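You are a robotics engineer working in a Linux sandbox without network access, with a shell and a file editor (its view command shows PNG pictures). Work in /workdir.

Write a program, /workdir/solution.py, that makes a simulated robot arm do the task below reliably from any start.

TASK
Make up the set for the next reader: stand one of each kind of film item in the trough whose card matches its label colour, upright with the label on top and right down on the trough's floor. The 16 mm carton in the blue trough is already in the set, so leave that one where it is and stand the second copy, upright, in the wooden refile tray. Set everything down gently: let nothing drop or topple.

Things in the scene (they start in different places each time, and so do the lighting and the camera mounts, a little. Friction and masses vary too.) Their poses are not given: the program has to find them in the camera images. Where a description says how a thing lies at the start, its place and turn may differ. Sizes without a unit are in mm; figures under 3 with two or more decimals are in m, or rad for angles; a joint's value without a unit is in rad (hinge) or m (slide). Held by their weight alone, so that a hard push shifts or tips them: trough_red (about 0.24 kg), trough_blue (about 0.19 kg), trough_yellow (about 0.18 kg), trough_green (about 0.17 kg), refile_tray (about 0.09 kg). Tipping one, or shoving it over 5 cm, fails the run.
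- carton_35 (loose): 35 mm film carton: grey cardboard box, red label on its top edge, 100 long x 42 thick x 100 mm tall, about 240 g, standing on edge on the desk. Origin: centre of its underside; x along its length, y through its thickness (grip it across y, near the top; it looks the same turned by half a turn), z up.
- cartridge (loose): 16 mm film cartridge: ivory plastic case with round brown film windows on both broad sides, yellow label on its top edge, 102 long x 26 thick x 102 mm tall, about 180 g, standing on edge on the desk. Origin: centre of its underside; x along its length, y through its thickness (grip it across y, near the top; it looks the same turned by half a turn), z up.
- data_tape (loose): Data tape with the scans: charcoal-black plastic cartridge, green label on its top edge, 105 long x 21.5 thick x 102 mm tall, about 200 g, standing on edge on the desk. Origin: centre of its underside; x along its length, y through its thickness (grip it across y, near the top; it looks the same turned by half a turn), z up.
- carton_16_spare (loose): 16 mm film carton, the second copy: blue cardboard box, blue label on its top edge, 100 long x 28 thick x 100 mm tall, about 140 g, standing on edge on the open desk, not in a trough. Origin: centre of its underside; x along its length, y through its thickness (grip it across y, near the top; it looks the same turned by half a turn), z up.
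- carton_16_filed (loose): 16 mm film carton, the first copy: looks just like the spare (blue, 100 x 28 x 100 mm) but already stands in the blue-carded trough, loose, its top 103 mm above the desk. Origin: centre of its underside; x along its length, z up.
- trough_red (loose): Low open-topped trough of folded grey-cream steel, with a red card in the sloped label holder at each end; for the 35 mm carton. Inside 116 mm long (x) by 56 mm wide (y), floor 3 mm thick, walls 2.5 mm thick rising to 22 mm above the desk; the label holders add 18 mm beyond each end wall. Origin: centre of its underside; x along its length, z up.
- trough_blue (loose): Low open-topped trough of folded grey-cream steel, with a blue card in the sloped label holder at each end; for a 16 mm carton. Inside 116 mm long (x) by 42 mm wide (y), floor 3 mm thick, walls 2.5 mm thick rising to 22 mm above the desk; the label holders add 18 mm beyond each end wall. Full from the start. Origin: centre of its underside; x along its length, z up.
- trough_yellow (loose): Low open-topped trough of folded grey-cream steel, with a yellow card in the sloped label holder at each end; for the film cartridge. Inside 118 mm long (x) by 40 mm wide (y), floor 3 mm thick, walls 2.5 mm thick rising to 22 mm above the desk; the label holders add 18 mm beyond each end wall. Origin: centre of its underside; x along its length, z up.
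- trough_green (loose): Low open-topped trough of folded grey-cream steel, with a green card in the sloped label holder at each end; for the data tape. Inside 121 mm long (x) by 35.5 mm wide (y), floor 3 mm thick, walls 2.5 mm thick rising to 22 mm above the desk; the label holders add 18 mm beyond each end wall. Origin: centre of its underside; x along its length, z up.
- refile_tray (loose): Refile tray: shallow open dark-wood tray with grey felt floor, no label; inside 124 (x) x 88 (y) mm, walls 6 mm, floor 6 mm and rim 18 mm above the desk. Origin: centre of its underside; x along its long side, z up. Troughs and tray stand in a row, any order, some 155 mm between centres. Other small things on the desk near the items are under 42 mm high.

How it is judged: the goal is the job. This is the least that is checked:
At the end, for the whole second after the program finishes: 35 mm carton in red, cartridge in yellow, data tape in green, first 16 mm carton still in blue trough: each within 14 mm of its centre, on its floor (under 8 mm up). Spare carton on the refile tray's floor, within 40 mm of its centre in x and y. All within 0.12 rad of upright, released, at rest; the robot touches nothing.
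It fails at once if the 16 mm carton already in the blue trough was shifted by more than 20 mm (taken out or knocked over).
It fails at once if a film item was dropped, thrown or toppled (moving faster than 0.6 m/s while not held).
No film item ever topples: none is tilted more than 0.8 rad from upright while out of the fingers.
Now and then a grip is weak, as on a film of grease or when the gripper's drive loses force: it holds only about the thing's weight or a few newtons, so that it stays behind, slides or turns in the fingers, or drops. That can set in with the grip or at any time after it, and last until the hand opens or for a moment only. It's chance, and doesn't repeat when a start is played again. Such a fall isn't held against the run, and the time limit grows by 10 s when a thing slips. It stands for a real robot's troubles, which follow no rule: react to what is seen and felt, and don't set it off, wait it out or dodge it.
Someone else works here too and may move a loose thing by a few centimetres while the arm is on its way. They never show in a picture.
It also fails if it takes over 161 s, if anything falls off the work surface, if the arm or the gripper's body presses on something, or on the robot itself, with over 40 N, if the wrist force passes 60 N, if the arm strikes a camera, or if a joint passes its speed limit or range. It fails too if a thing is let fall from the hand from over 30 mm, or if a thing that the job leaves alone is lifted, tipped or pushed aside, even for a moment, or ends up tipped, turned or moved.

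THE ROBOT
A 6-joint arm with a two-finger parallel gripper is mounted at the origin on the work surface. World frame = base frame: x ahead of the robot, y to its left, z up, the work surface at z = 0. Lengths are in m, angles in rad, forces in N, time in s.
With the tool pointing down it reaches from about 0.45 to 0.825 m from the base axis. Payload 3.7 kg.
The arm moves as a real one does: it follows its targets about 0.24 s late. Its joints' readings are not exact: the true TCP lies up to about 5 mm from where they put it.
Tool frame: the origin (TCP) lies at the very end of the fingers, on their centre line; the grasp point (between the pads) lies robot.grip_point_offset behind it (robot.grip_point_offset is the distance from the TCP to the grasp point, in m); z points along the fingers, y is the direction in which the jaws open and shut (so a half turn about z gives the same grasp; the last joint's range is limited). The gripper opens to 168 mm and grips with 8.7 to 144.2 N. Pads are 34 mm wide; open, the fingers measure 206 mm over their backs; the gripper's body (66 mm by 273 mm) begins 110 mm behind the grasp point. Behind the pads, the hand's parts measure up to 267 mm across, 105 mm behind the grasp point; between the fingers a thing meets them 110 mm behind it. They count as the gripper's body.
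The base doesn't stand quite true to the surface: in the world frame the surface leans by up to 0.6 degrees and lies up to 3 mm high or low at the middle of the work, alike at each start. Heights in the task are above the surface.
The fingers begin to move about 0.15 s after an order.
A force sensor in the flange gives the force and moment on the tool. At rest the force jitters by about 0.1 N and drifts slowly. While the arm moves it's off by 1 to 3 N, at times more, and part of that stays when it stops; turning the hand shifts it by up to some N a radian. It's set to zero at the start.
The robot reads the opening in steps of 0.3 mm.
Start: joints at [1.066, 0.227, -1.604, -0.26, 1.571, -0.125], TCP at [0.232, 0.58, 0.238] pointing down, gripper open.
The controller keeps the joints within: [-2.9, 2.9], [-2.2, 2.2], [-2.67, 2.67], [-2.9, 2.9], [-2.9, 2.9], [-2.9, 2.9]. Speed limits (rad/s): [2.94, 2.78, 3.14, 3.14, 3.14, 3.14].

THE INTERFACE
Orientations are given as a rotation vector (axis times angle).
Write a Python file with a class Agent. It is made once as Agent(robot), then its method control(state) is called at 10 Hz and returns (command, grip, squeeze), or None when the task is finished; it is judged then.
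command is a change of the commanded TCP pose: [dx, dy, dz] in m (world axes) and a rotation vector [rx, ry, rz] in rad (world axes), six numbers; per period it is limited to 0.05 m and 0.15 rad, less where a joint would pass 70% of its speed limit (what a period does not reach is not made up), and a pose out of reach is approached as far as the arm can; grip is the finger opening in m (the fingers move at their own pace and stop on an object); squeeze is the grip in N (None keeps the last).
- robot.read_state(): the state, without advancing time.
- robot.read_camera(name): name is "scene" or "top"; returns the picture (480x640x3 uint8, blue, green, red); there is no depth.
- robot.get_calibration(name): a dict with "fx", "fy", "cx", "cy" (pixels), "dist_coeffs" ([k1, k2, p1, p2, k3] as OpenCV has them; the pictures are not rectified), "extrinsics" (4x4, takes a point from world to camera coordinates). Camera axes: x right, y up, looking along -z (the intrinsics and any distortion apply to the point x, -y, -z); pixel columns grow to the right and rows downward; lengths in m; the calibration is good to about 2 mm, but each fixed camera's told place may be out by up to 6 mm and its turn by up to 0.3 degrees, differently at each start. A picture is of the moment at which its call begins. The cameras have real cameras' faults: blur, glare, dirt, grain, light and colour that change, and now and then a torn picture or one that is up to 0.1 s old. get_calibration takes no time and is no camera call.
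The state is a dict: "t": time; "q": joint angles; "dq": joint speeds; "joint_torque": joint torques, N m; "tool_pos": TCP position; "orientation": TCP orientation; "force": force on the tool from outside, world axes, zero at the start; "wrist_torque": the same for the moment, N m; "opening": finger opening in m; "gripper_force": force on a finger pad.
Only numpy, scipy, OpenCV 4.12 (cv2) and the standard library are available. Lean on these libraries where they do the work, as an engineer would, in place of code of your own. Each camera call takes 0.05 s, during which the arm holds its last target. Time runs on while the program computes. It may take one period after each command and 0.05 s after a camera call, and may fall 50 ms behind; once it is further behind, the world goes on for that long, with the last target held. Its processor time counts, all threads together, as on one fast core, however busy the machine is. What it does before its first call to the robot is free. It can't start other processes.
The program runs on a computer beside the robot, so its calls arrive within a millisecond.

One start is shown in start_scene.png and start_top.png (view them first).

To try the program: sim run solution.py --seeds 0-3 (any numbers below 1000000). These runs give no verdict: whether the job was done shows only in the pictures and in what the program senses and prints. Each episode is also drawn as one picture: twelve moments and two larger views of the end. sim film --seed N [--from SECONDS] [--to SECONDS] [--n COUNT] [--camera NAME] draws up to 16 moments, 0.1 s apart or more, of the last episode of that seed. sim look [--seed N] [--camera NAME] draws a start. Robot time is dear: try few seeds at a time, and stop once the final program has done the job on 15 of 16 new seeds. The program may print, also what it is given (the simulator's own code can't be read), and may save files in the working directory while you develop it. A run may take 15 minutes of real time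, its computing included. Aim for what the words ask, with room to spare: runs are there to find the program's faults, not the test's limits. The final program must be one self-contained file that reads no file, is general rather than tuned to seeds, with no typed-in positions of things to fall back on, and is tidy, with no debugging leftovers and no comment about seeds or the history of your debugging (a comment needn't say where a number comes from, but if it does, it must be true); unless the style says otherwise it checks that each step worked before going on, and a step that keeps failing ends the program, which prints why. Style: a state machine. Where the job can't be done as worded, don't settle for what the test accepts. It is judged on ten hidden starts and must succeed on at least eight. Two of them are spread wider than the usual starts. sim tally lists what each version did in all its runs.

View /workdir/start_scene.png

View /workdir/start_top.png

```bash
cd /workdir; ls -la; sim --help; sim run --help; sim look --help; sim film --help; nproc; python3 -V
```

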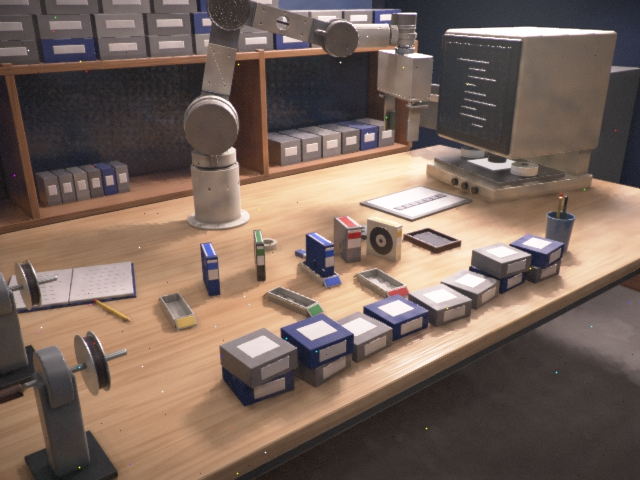

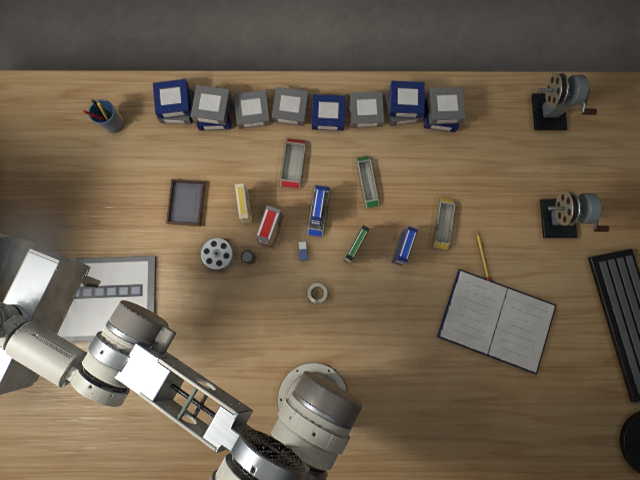

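```text
total 872
drwxr-xr-x  3 agent agent   4096 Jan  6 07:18 .
drwxr-xr-x 23 root  root    4096 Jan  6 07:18 ..
drwxr-xr-x  2 agent agent   4096 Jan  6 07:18 pics
-rw-r--r--  1 agent agent 453779 Jan  1  1970 start_scene.png
-rw-r--r--  1 agent agent 421934 Jan  1  1970 start_top.png
usage: sim [-h] {run,look,film,tally} ...

positional arguments:
  {run,look,film,tally}

options:
  -h, --help            show this help message and exit
usage: sim run [-h] [--seeds SEEDS] [--film] program

positional arguments:
  program

options:
  -h, --help     show this help message and exit
  --seeds SEEDS
  --film
usage: sim look [-h] [--seed SEED] [--camera CAMERA]

options:
  -h, --help       show this help message and exit
  --seed SEED
  --camera CAMERA
usage: sim film [-h] [--seed SEED] [--from START] [--to STOP] [--n N]
                [--camera CAMERA]

options:
  -h, --help       show this help message and exit
  --seed SEED
  --from START
  --to STOP
  --n N
  --camera CAMERA
4
Python 3.13.15
```

```bash
cd /workdir; mkdir -p data; cat > probe.py <<'E'
import numpy as np, cv2, pickle, time, os
class Agent:
    def __init__(s, robot):
        s.r=robot
    def control(s, st):
        r=s.r
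        print(st, r.grip_point_offset, [a for a in dir(r) if not a.startswith('_')])
        d={}
        for n in ('top','scene'):
            d[n]=(r.get_calibration(n),[r.read_camera(n) for _ in range(6)])
            print(d[n][0])
        k=len(os.listdir('/workdir/data'))
        pickle.dump(d,open('/workdir/data/p%03d.pkl'%k,'wb'))
        return None
E
sim run probe.py --seeds 0; ls data pics; sim look --seed 1 --camera top; sim tally
```

```text
seed 0: ran (1.9 s)
  peaks (forces smoothed over 0.04 s; joint_speed as a share of its limit): {'wrist_N': 0.03, 'joint_speed': 0.0}
  printed:
    {'t': 0.0, 'q': array([ 1.06589203,  0.22662778, -1.60422954, -0.25952253,  1.5707974 ,
           -0.12511054]), 'dq': array([ 3.67357120e-04, -4.29097578e-04, -4.99474286e-04,  1.68221246e-04,
           -7.81223705e-04,  7.91271678e-05]), 'joint_torque': array([ 3.02445798e-01, -4.97872787e+01,  3.70005774e+01, -8.78650617e+00,
            1.59927085e-02,  4.74413379e-03]), 'tool_pos': array([0.23162191, 0.58033265, 0.23834965]), 'orientation': array([ 2.60062088e+00,  1.76205775e+00, -7.54657646e-04]), 'force': array([0., 0., 0.]), 'wrist_torque': array([-3.20908995e-05, -4.51529208e-04,  2.73134714e-04]), 'gripper_force': 0.0, 'opening': 0.168112} 0.0115 ['IKError', 'get_calibration', 'grip_point_offset', 'read_camera', 'read_state']
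    {'fx': 489.59, 'fy': 489.59, 'cx': 316.41, 'cy': 217.19, 'dist_coeffs': array([0., 0., 0., 0., 0.]), 'extrinsics': array([[-0.00731068, -0.99993603,  0.0086309 , -0.00242045],
           [ 0.98035837, -0.00546587,  0.19714863, -0.5267163 ],
           [-0.19708884,  0.00990266,  0.98033562, -1.36498691],
           [ 0.        ,  0.        ,  0.        ,  1.        ]])}
    {'fx': 610.0, 'fy': 610.0, 'cx': 319.6, 'cy': 251.1, 'dist_coeffs': array([0.0198, 0.    , 0.    , 0.    , 0.    ]), 'extrinsics': array([[ 6.18272058e-01,  7.85964150e-01,  1.31521722e-04,
            -3.28675097e-01],
           [-3.23960962e-01,  2.54688685e-01,  9.11143769e-01,
             1.30353188e-01],
           [ 7.16092841e-01, -5.63377341e-01,  4.12088600e-01,
            -1.96127960e+00],
           [ 0.00000000e+00,  0.00000000e+00,  0.00000000e+00,
             1.00000000e+00]])}
1 run
data:
p000.pkl

pics:
picture: /workdir/pics/look_1.png
version 1, probe.py: 1 runs, on seeds 0; peak wrist force 0 N, highest fall 0 mm, largest shift of a thing to be left alone 0 mm
The program as it stands hasn't run.
```

```bash
cd /workdir; for s in 2 3 4 5 6 7 8 9 10 11 12; do sim look --seed $s --camera top; mv pics/look_$s.png pics/top_$s.png;  done; mv pics/look_1.png pics/top_1.png; python3 -c "
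import cv2,numpy as np
ims=[cv2.imread(f'pics/top_{s}.png') for s in range(1,13)]
print(ims[0].shape)
c=[cv2.resize(i[70:330,130:510],None,fx=1.6,fy=1.6,interpolation=cv2.INTER_CUBIC) for i in ims]
cv2.imwrite('m.png',np.vstack([np.hstack(c[i:i+3]) for i in range(0,12,3)]))
import pickle
d=pickle.load(open('data/p000.pkl','rb'))
t=np.median(d['top'][1],0).astype(np.uint8);s=np.median(d['scene'][1],0).astype(np.uint8)
cv2.imwrite('t.png',cv2.resize(t[120:320,150:480],None,fx=5,fy=5,interpolation=cv2.INTER_CUBIC))
cv2.imwrite('s.png',cv2.resize(s[180:360,140:480],None,fx=5,fy=5,interpolation=cv2.INTER_CUBIC))
for n in d:
  E=d[n][0]['extrinsics'];print(np.linalg.inv(E)[:3,3])
cv2.imwrite('f.png',np.vstack([np.hstack(d['top'][1][:3]),np.hstack(d['top'][1][3:]),np.hstack(d['scene'][1][:3])]))
"
```

View /workdir/m.png

View /workdir/t.png

View /workdir/s.png

View /workdir/f.png

```text
picture: /workdir/pics/look_2.png
picture: /workdir/pics/look_3.png
picture: /workdir/pics/look_4.png
picture: /workdir/pics/look_5.png
picture: /workdir/pics/look_6.png
picture: /workdir/pics/look_7.png
picture: /workdir/pics/look_8.png
picture: /workdir/pics/look_9.png
picture: /workdir/pics/look_10.png
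picture: /workdir/pics/look_11.png
picture: /workdir/pics/look_12.png
(480, 640, 3)
[0.24732935 0.00821775 1.44200757]
[ 1.64989826 -0.87981313  0.6894937 ]
```

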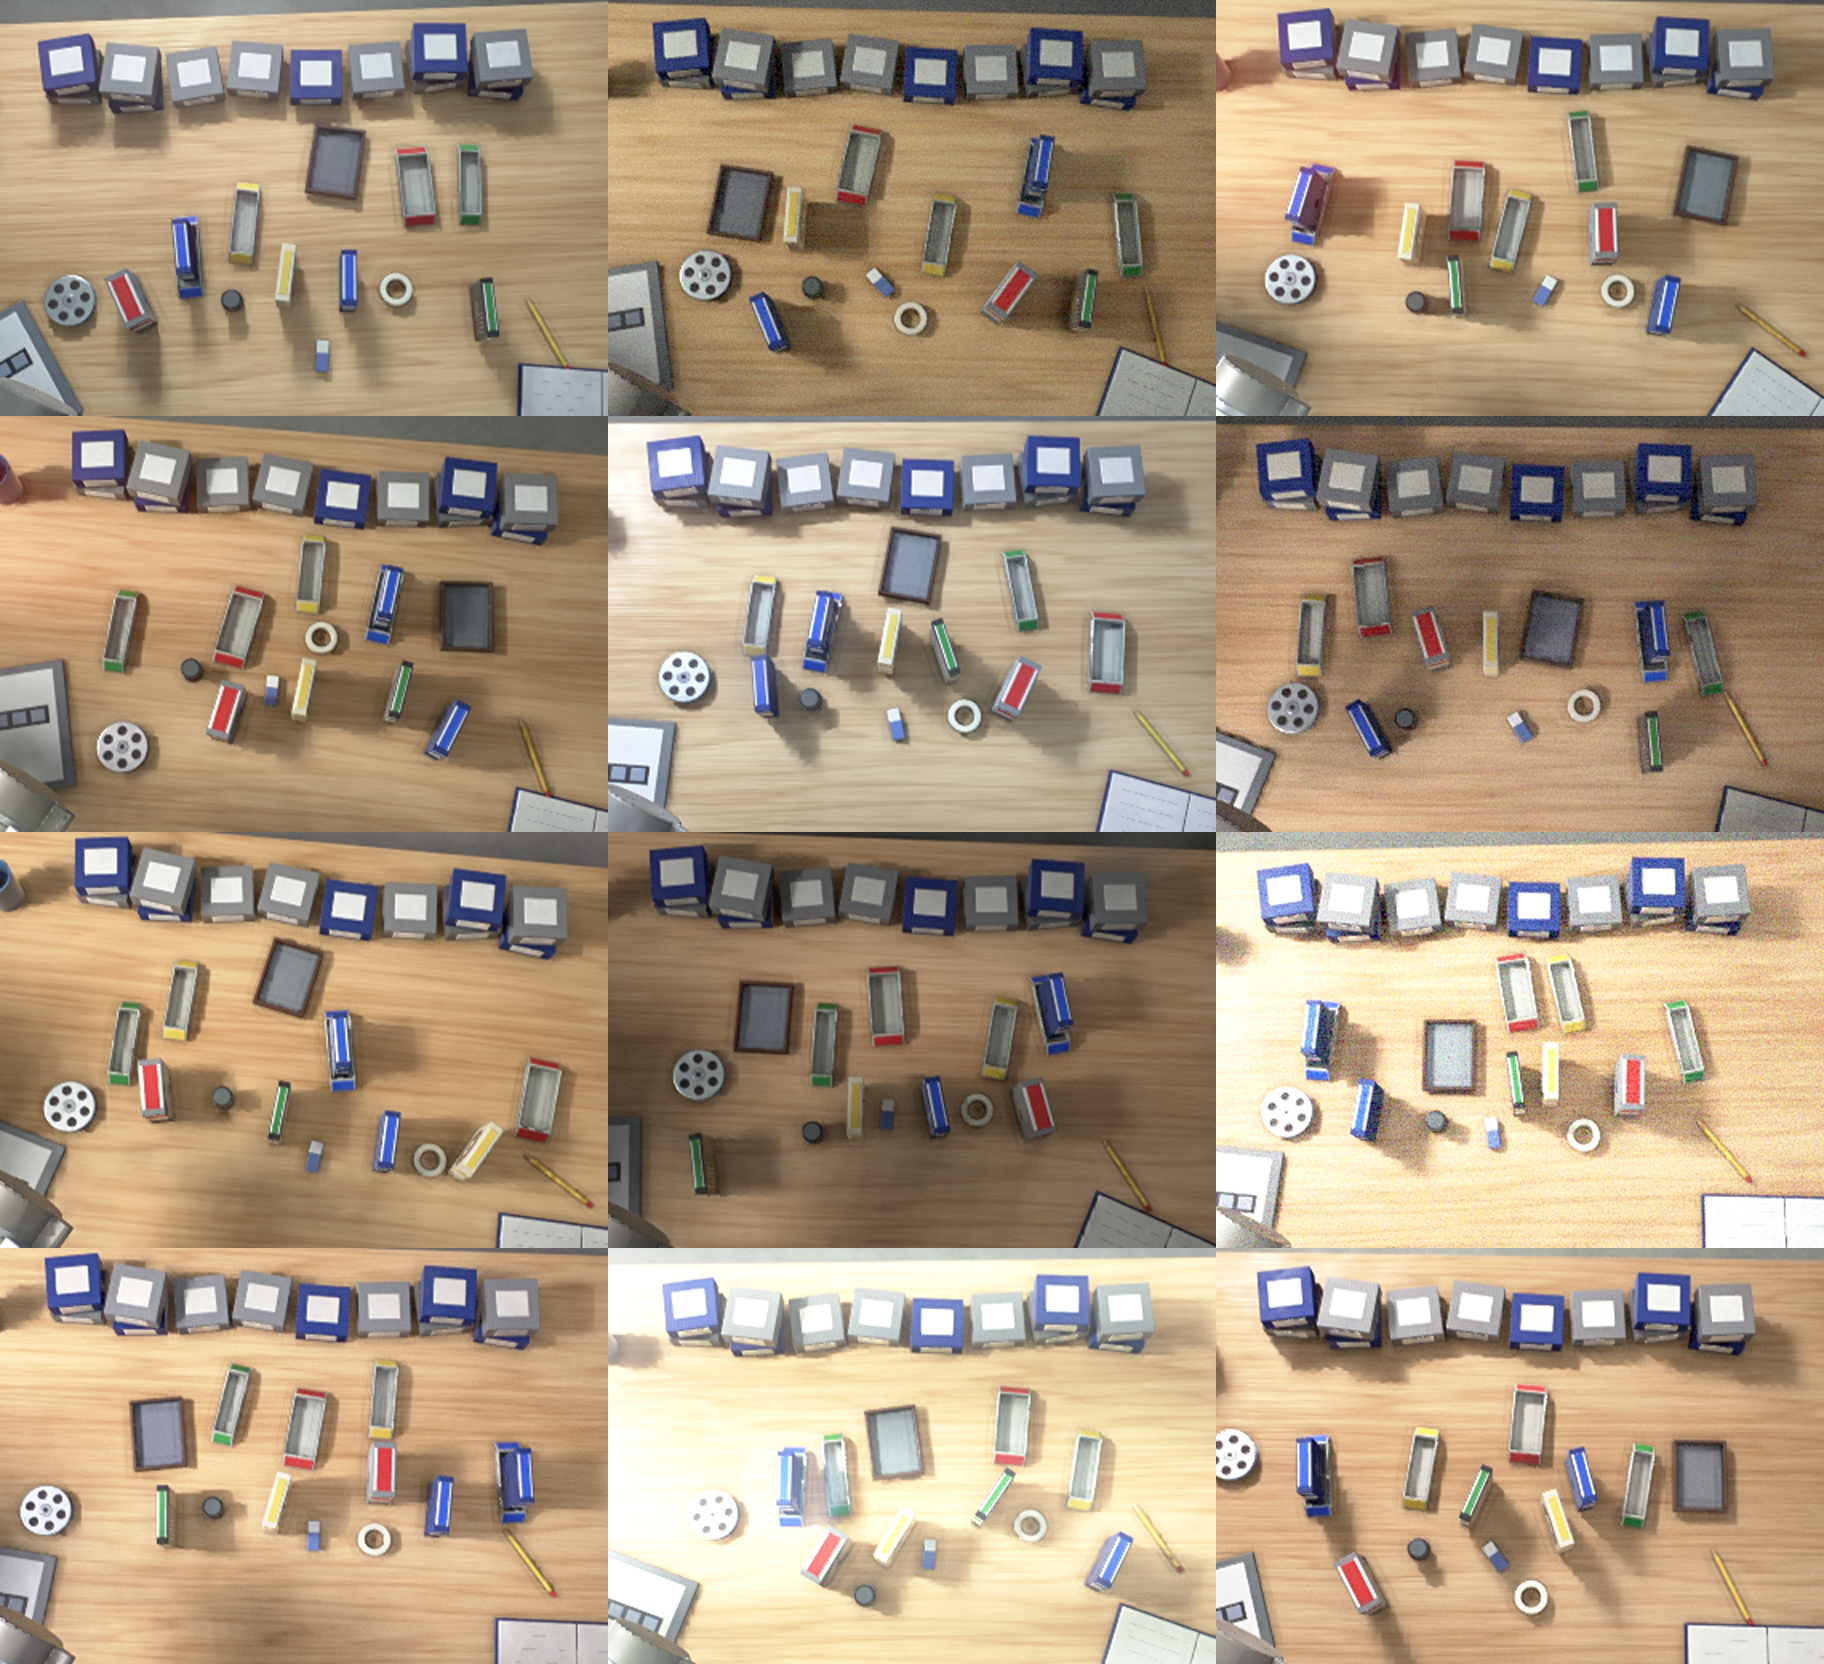

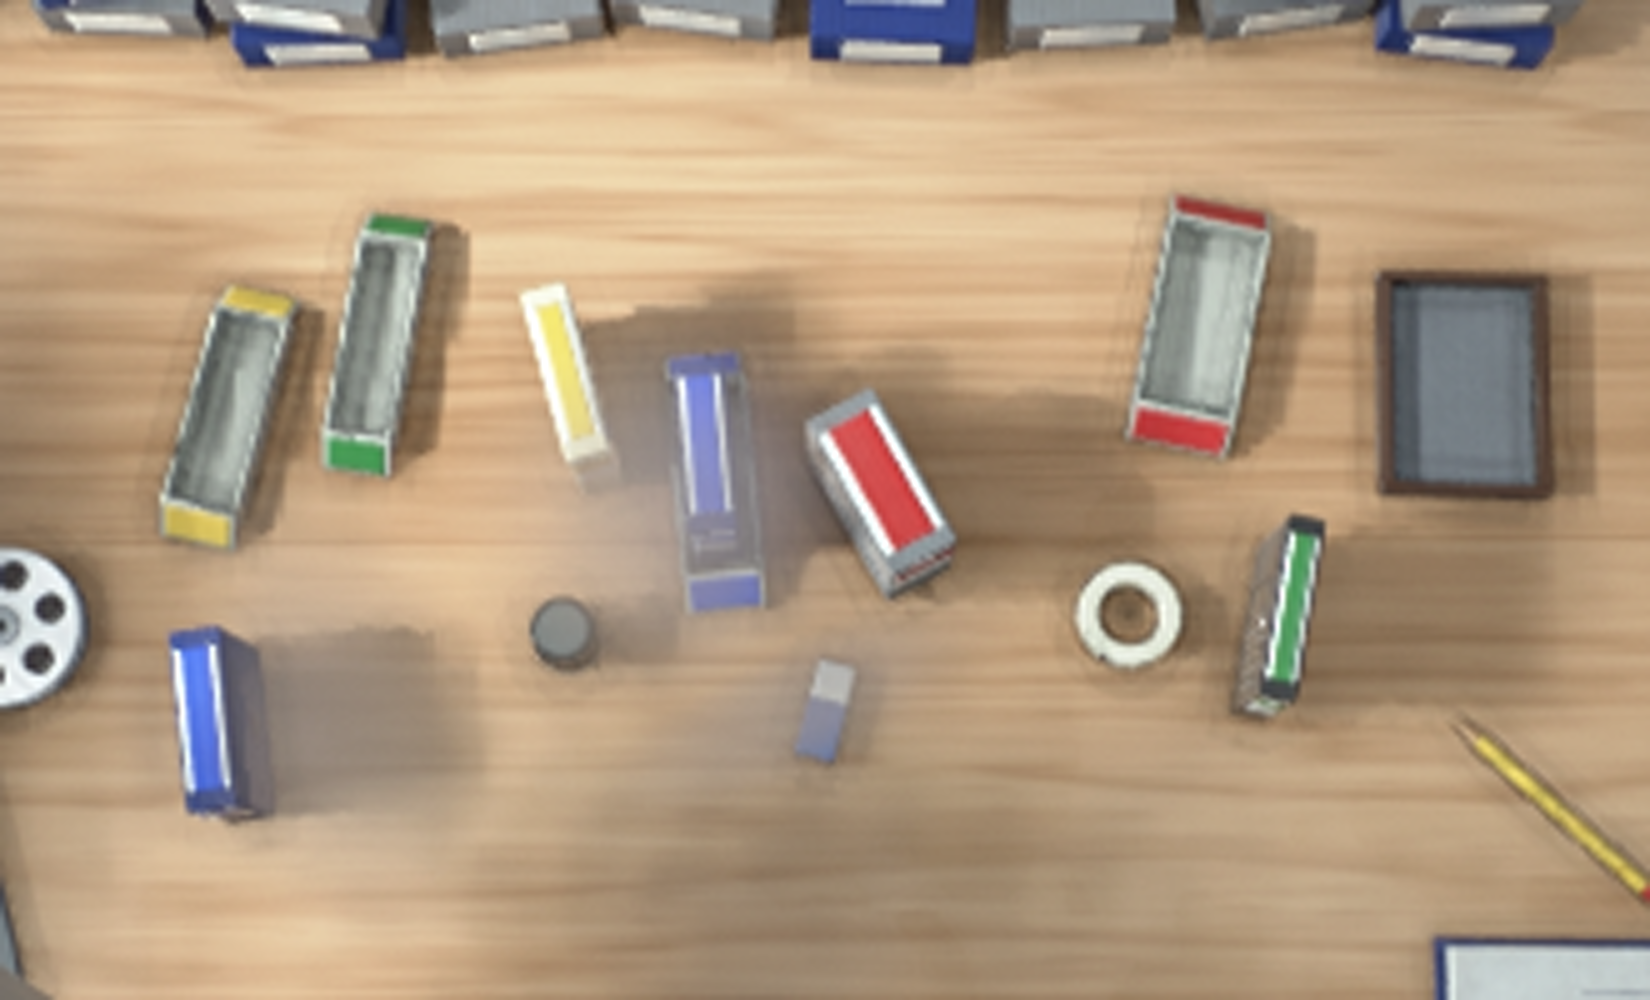

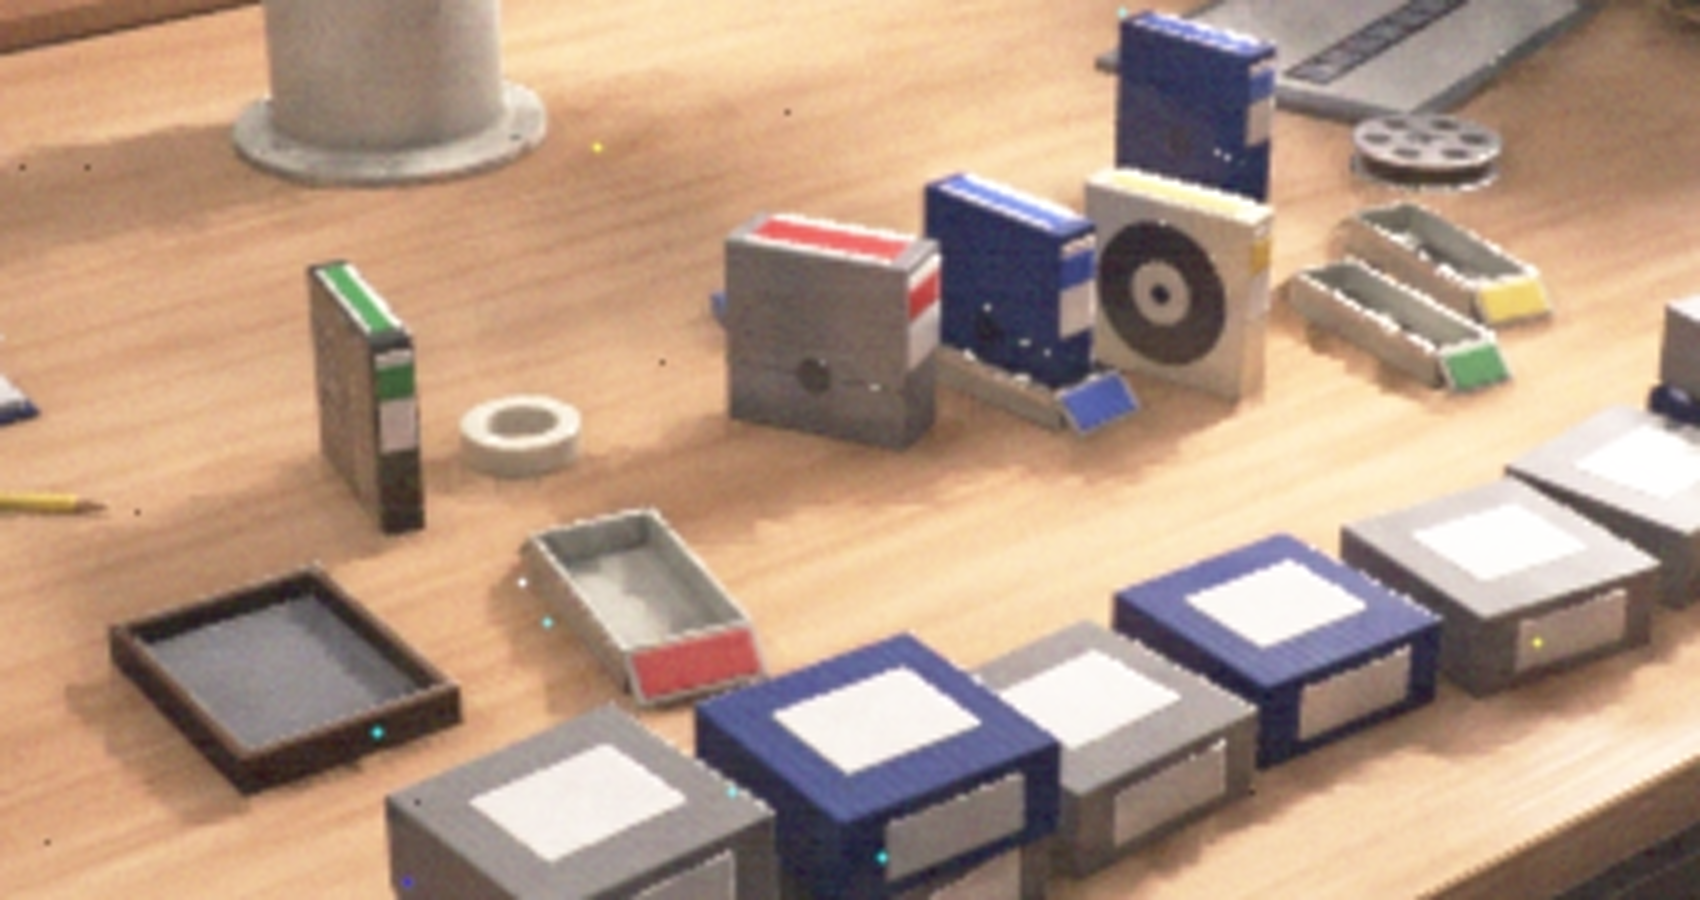

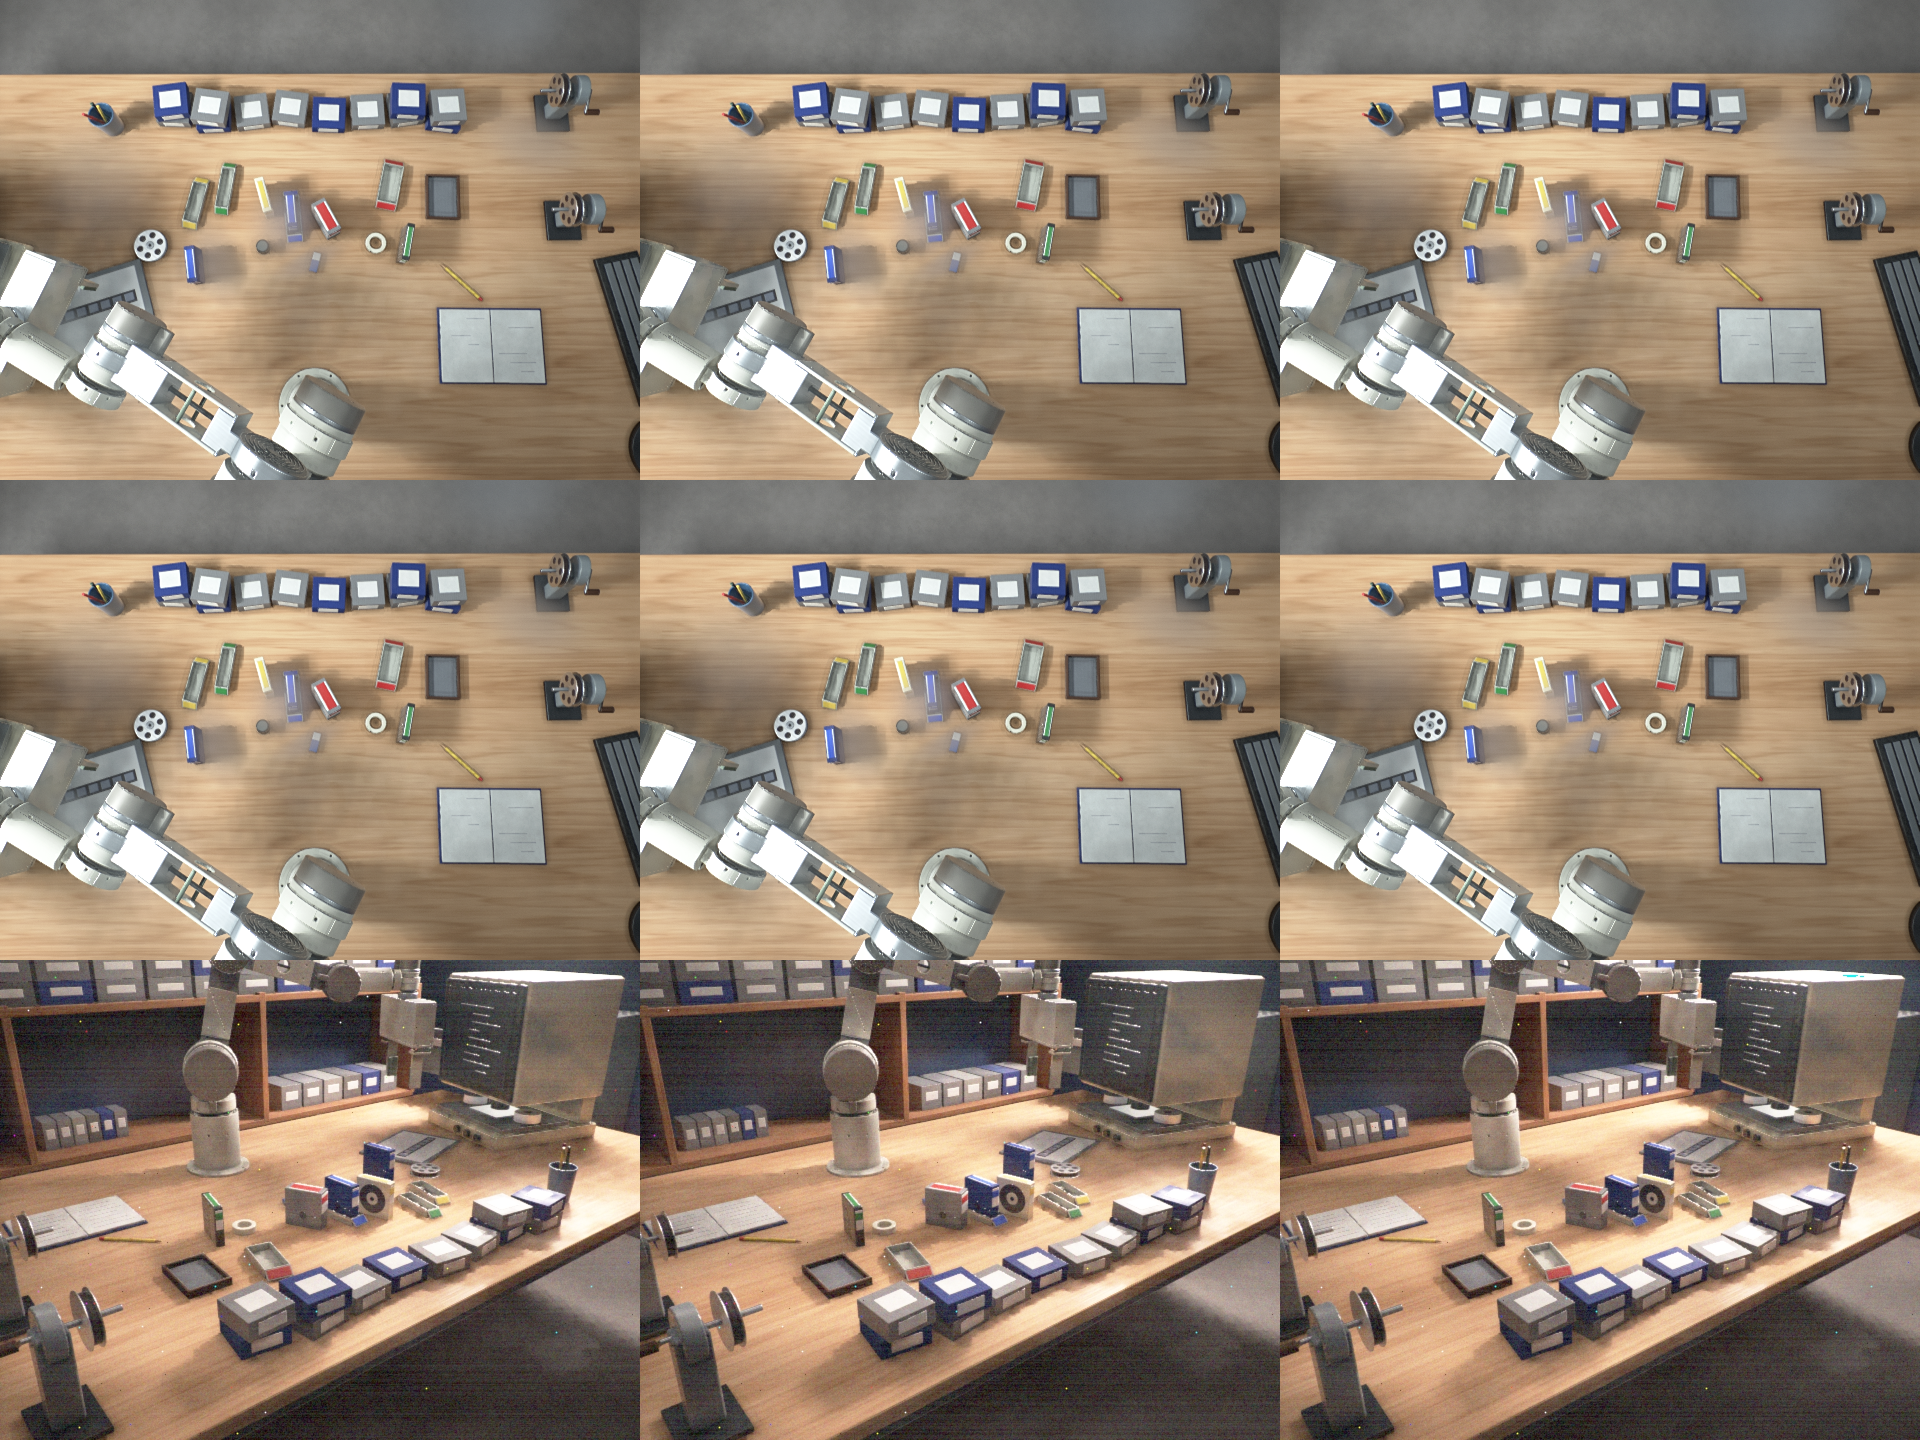

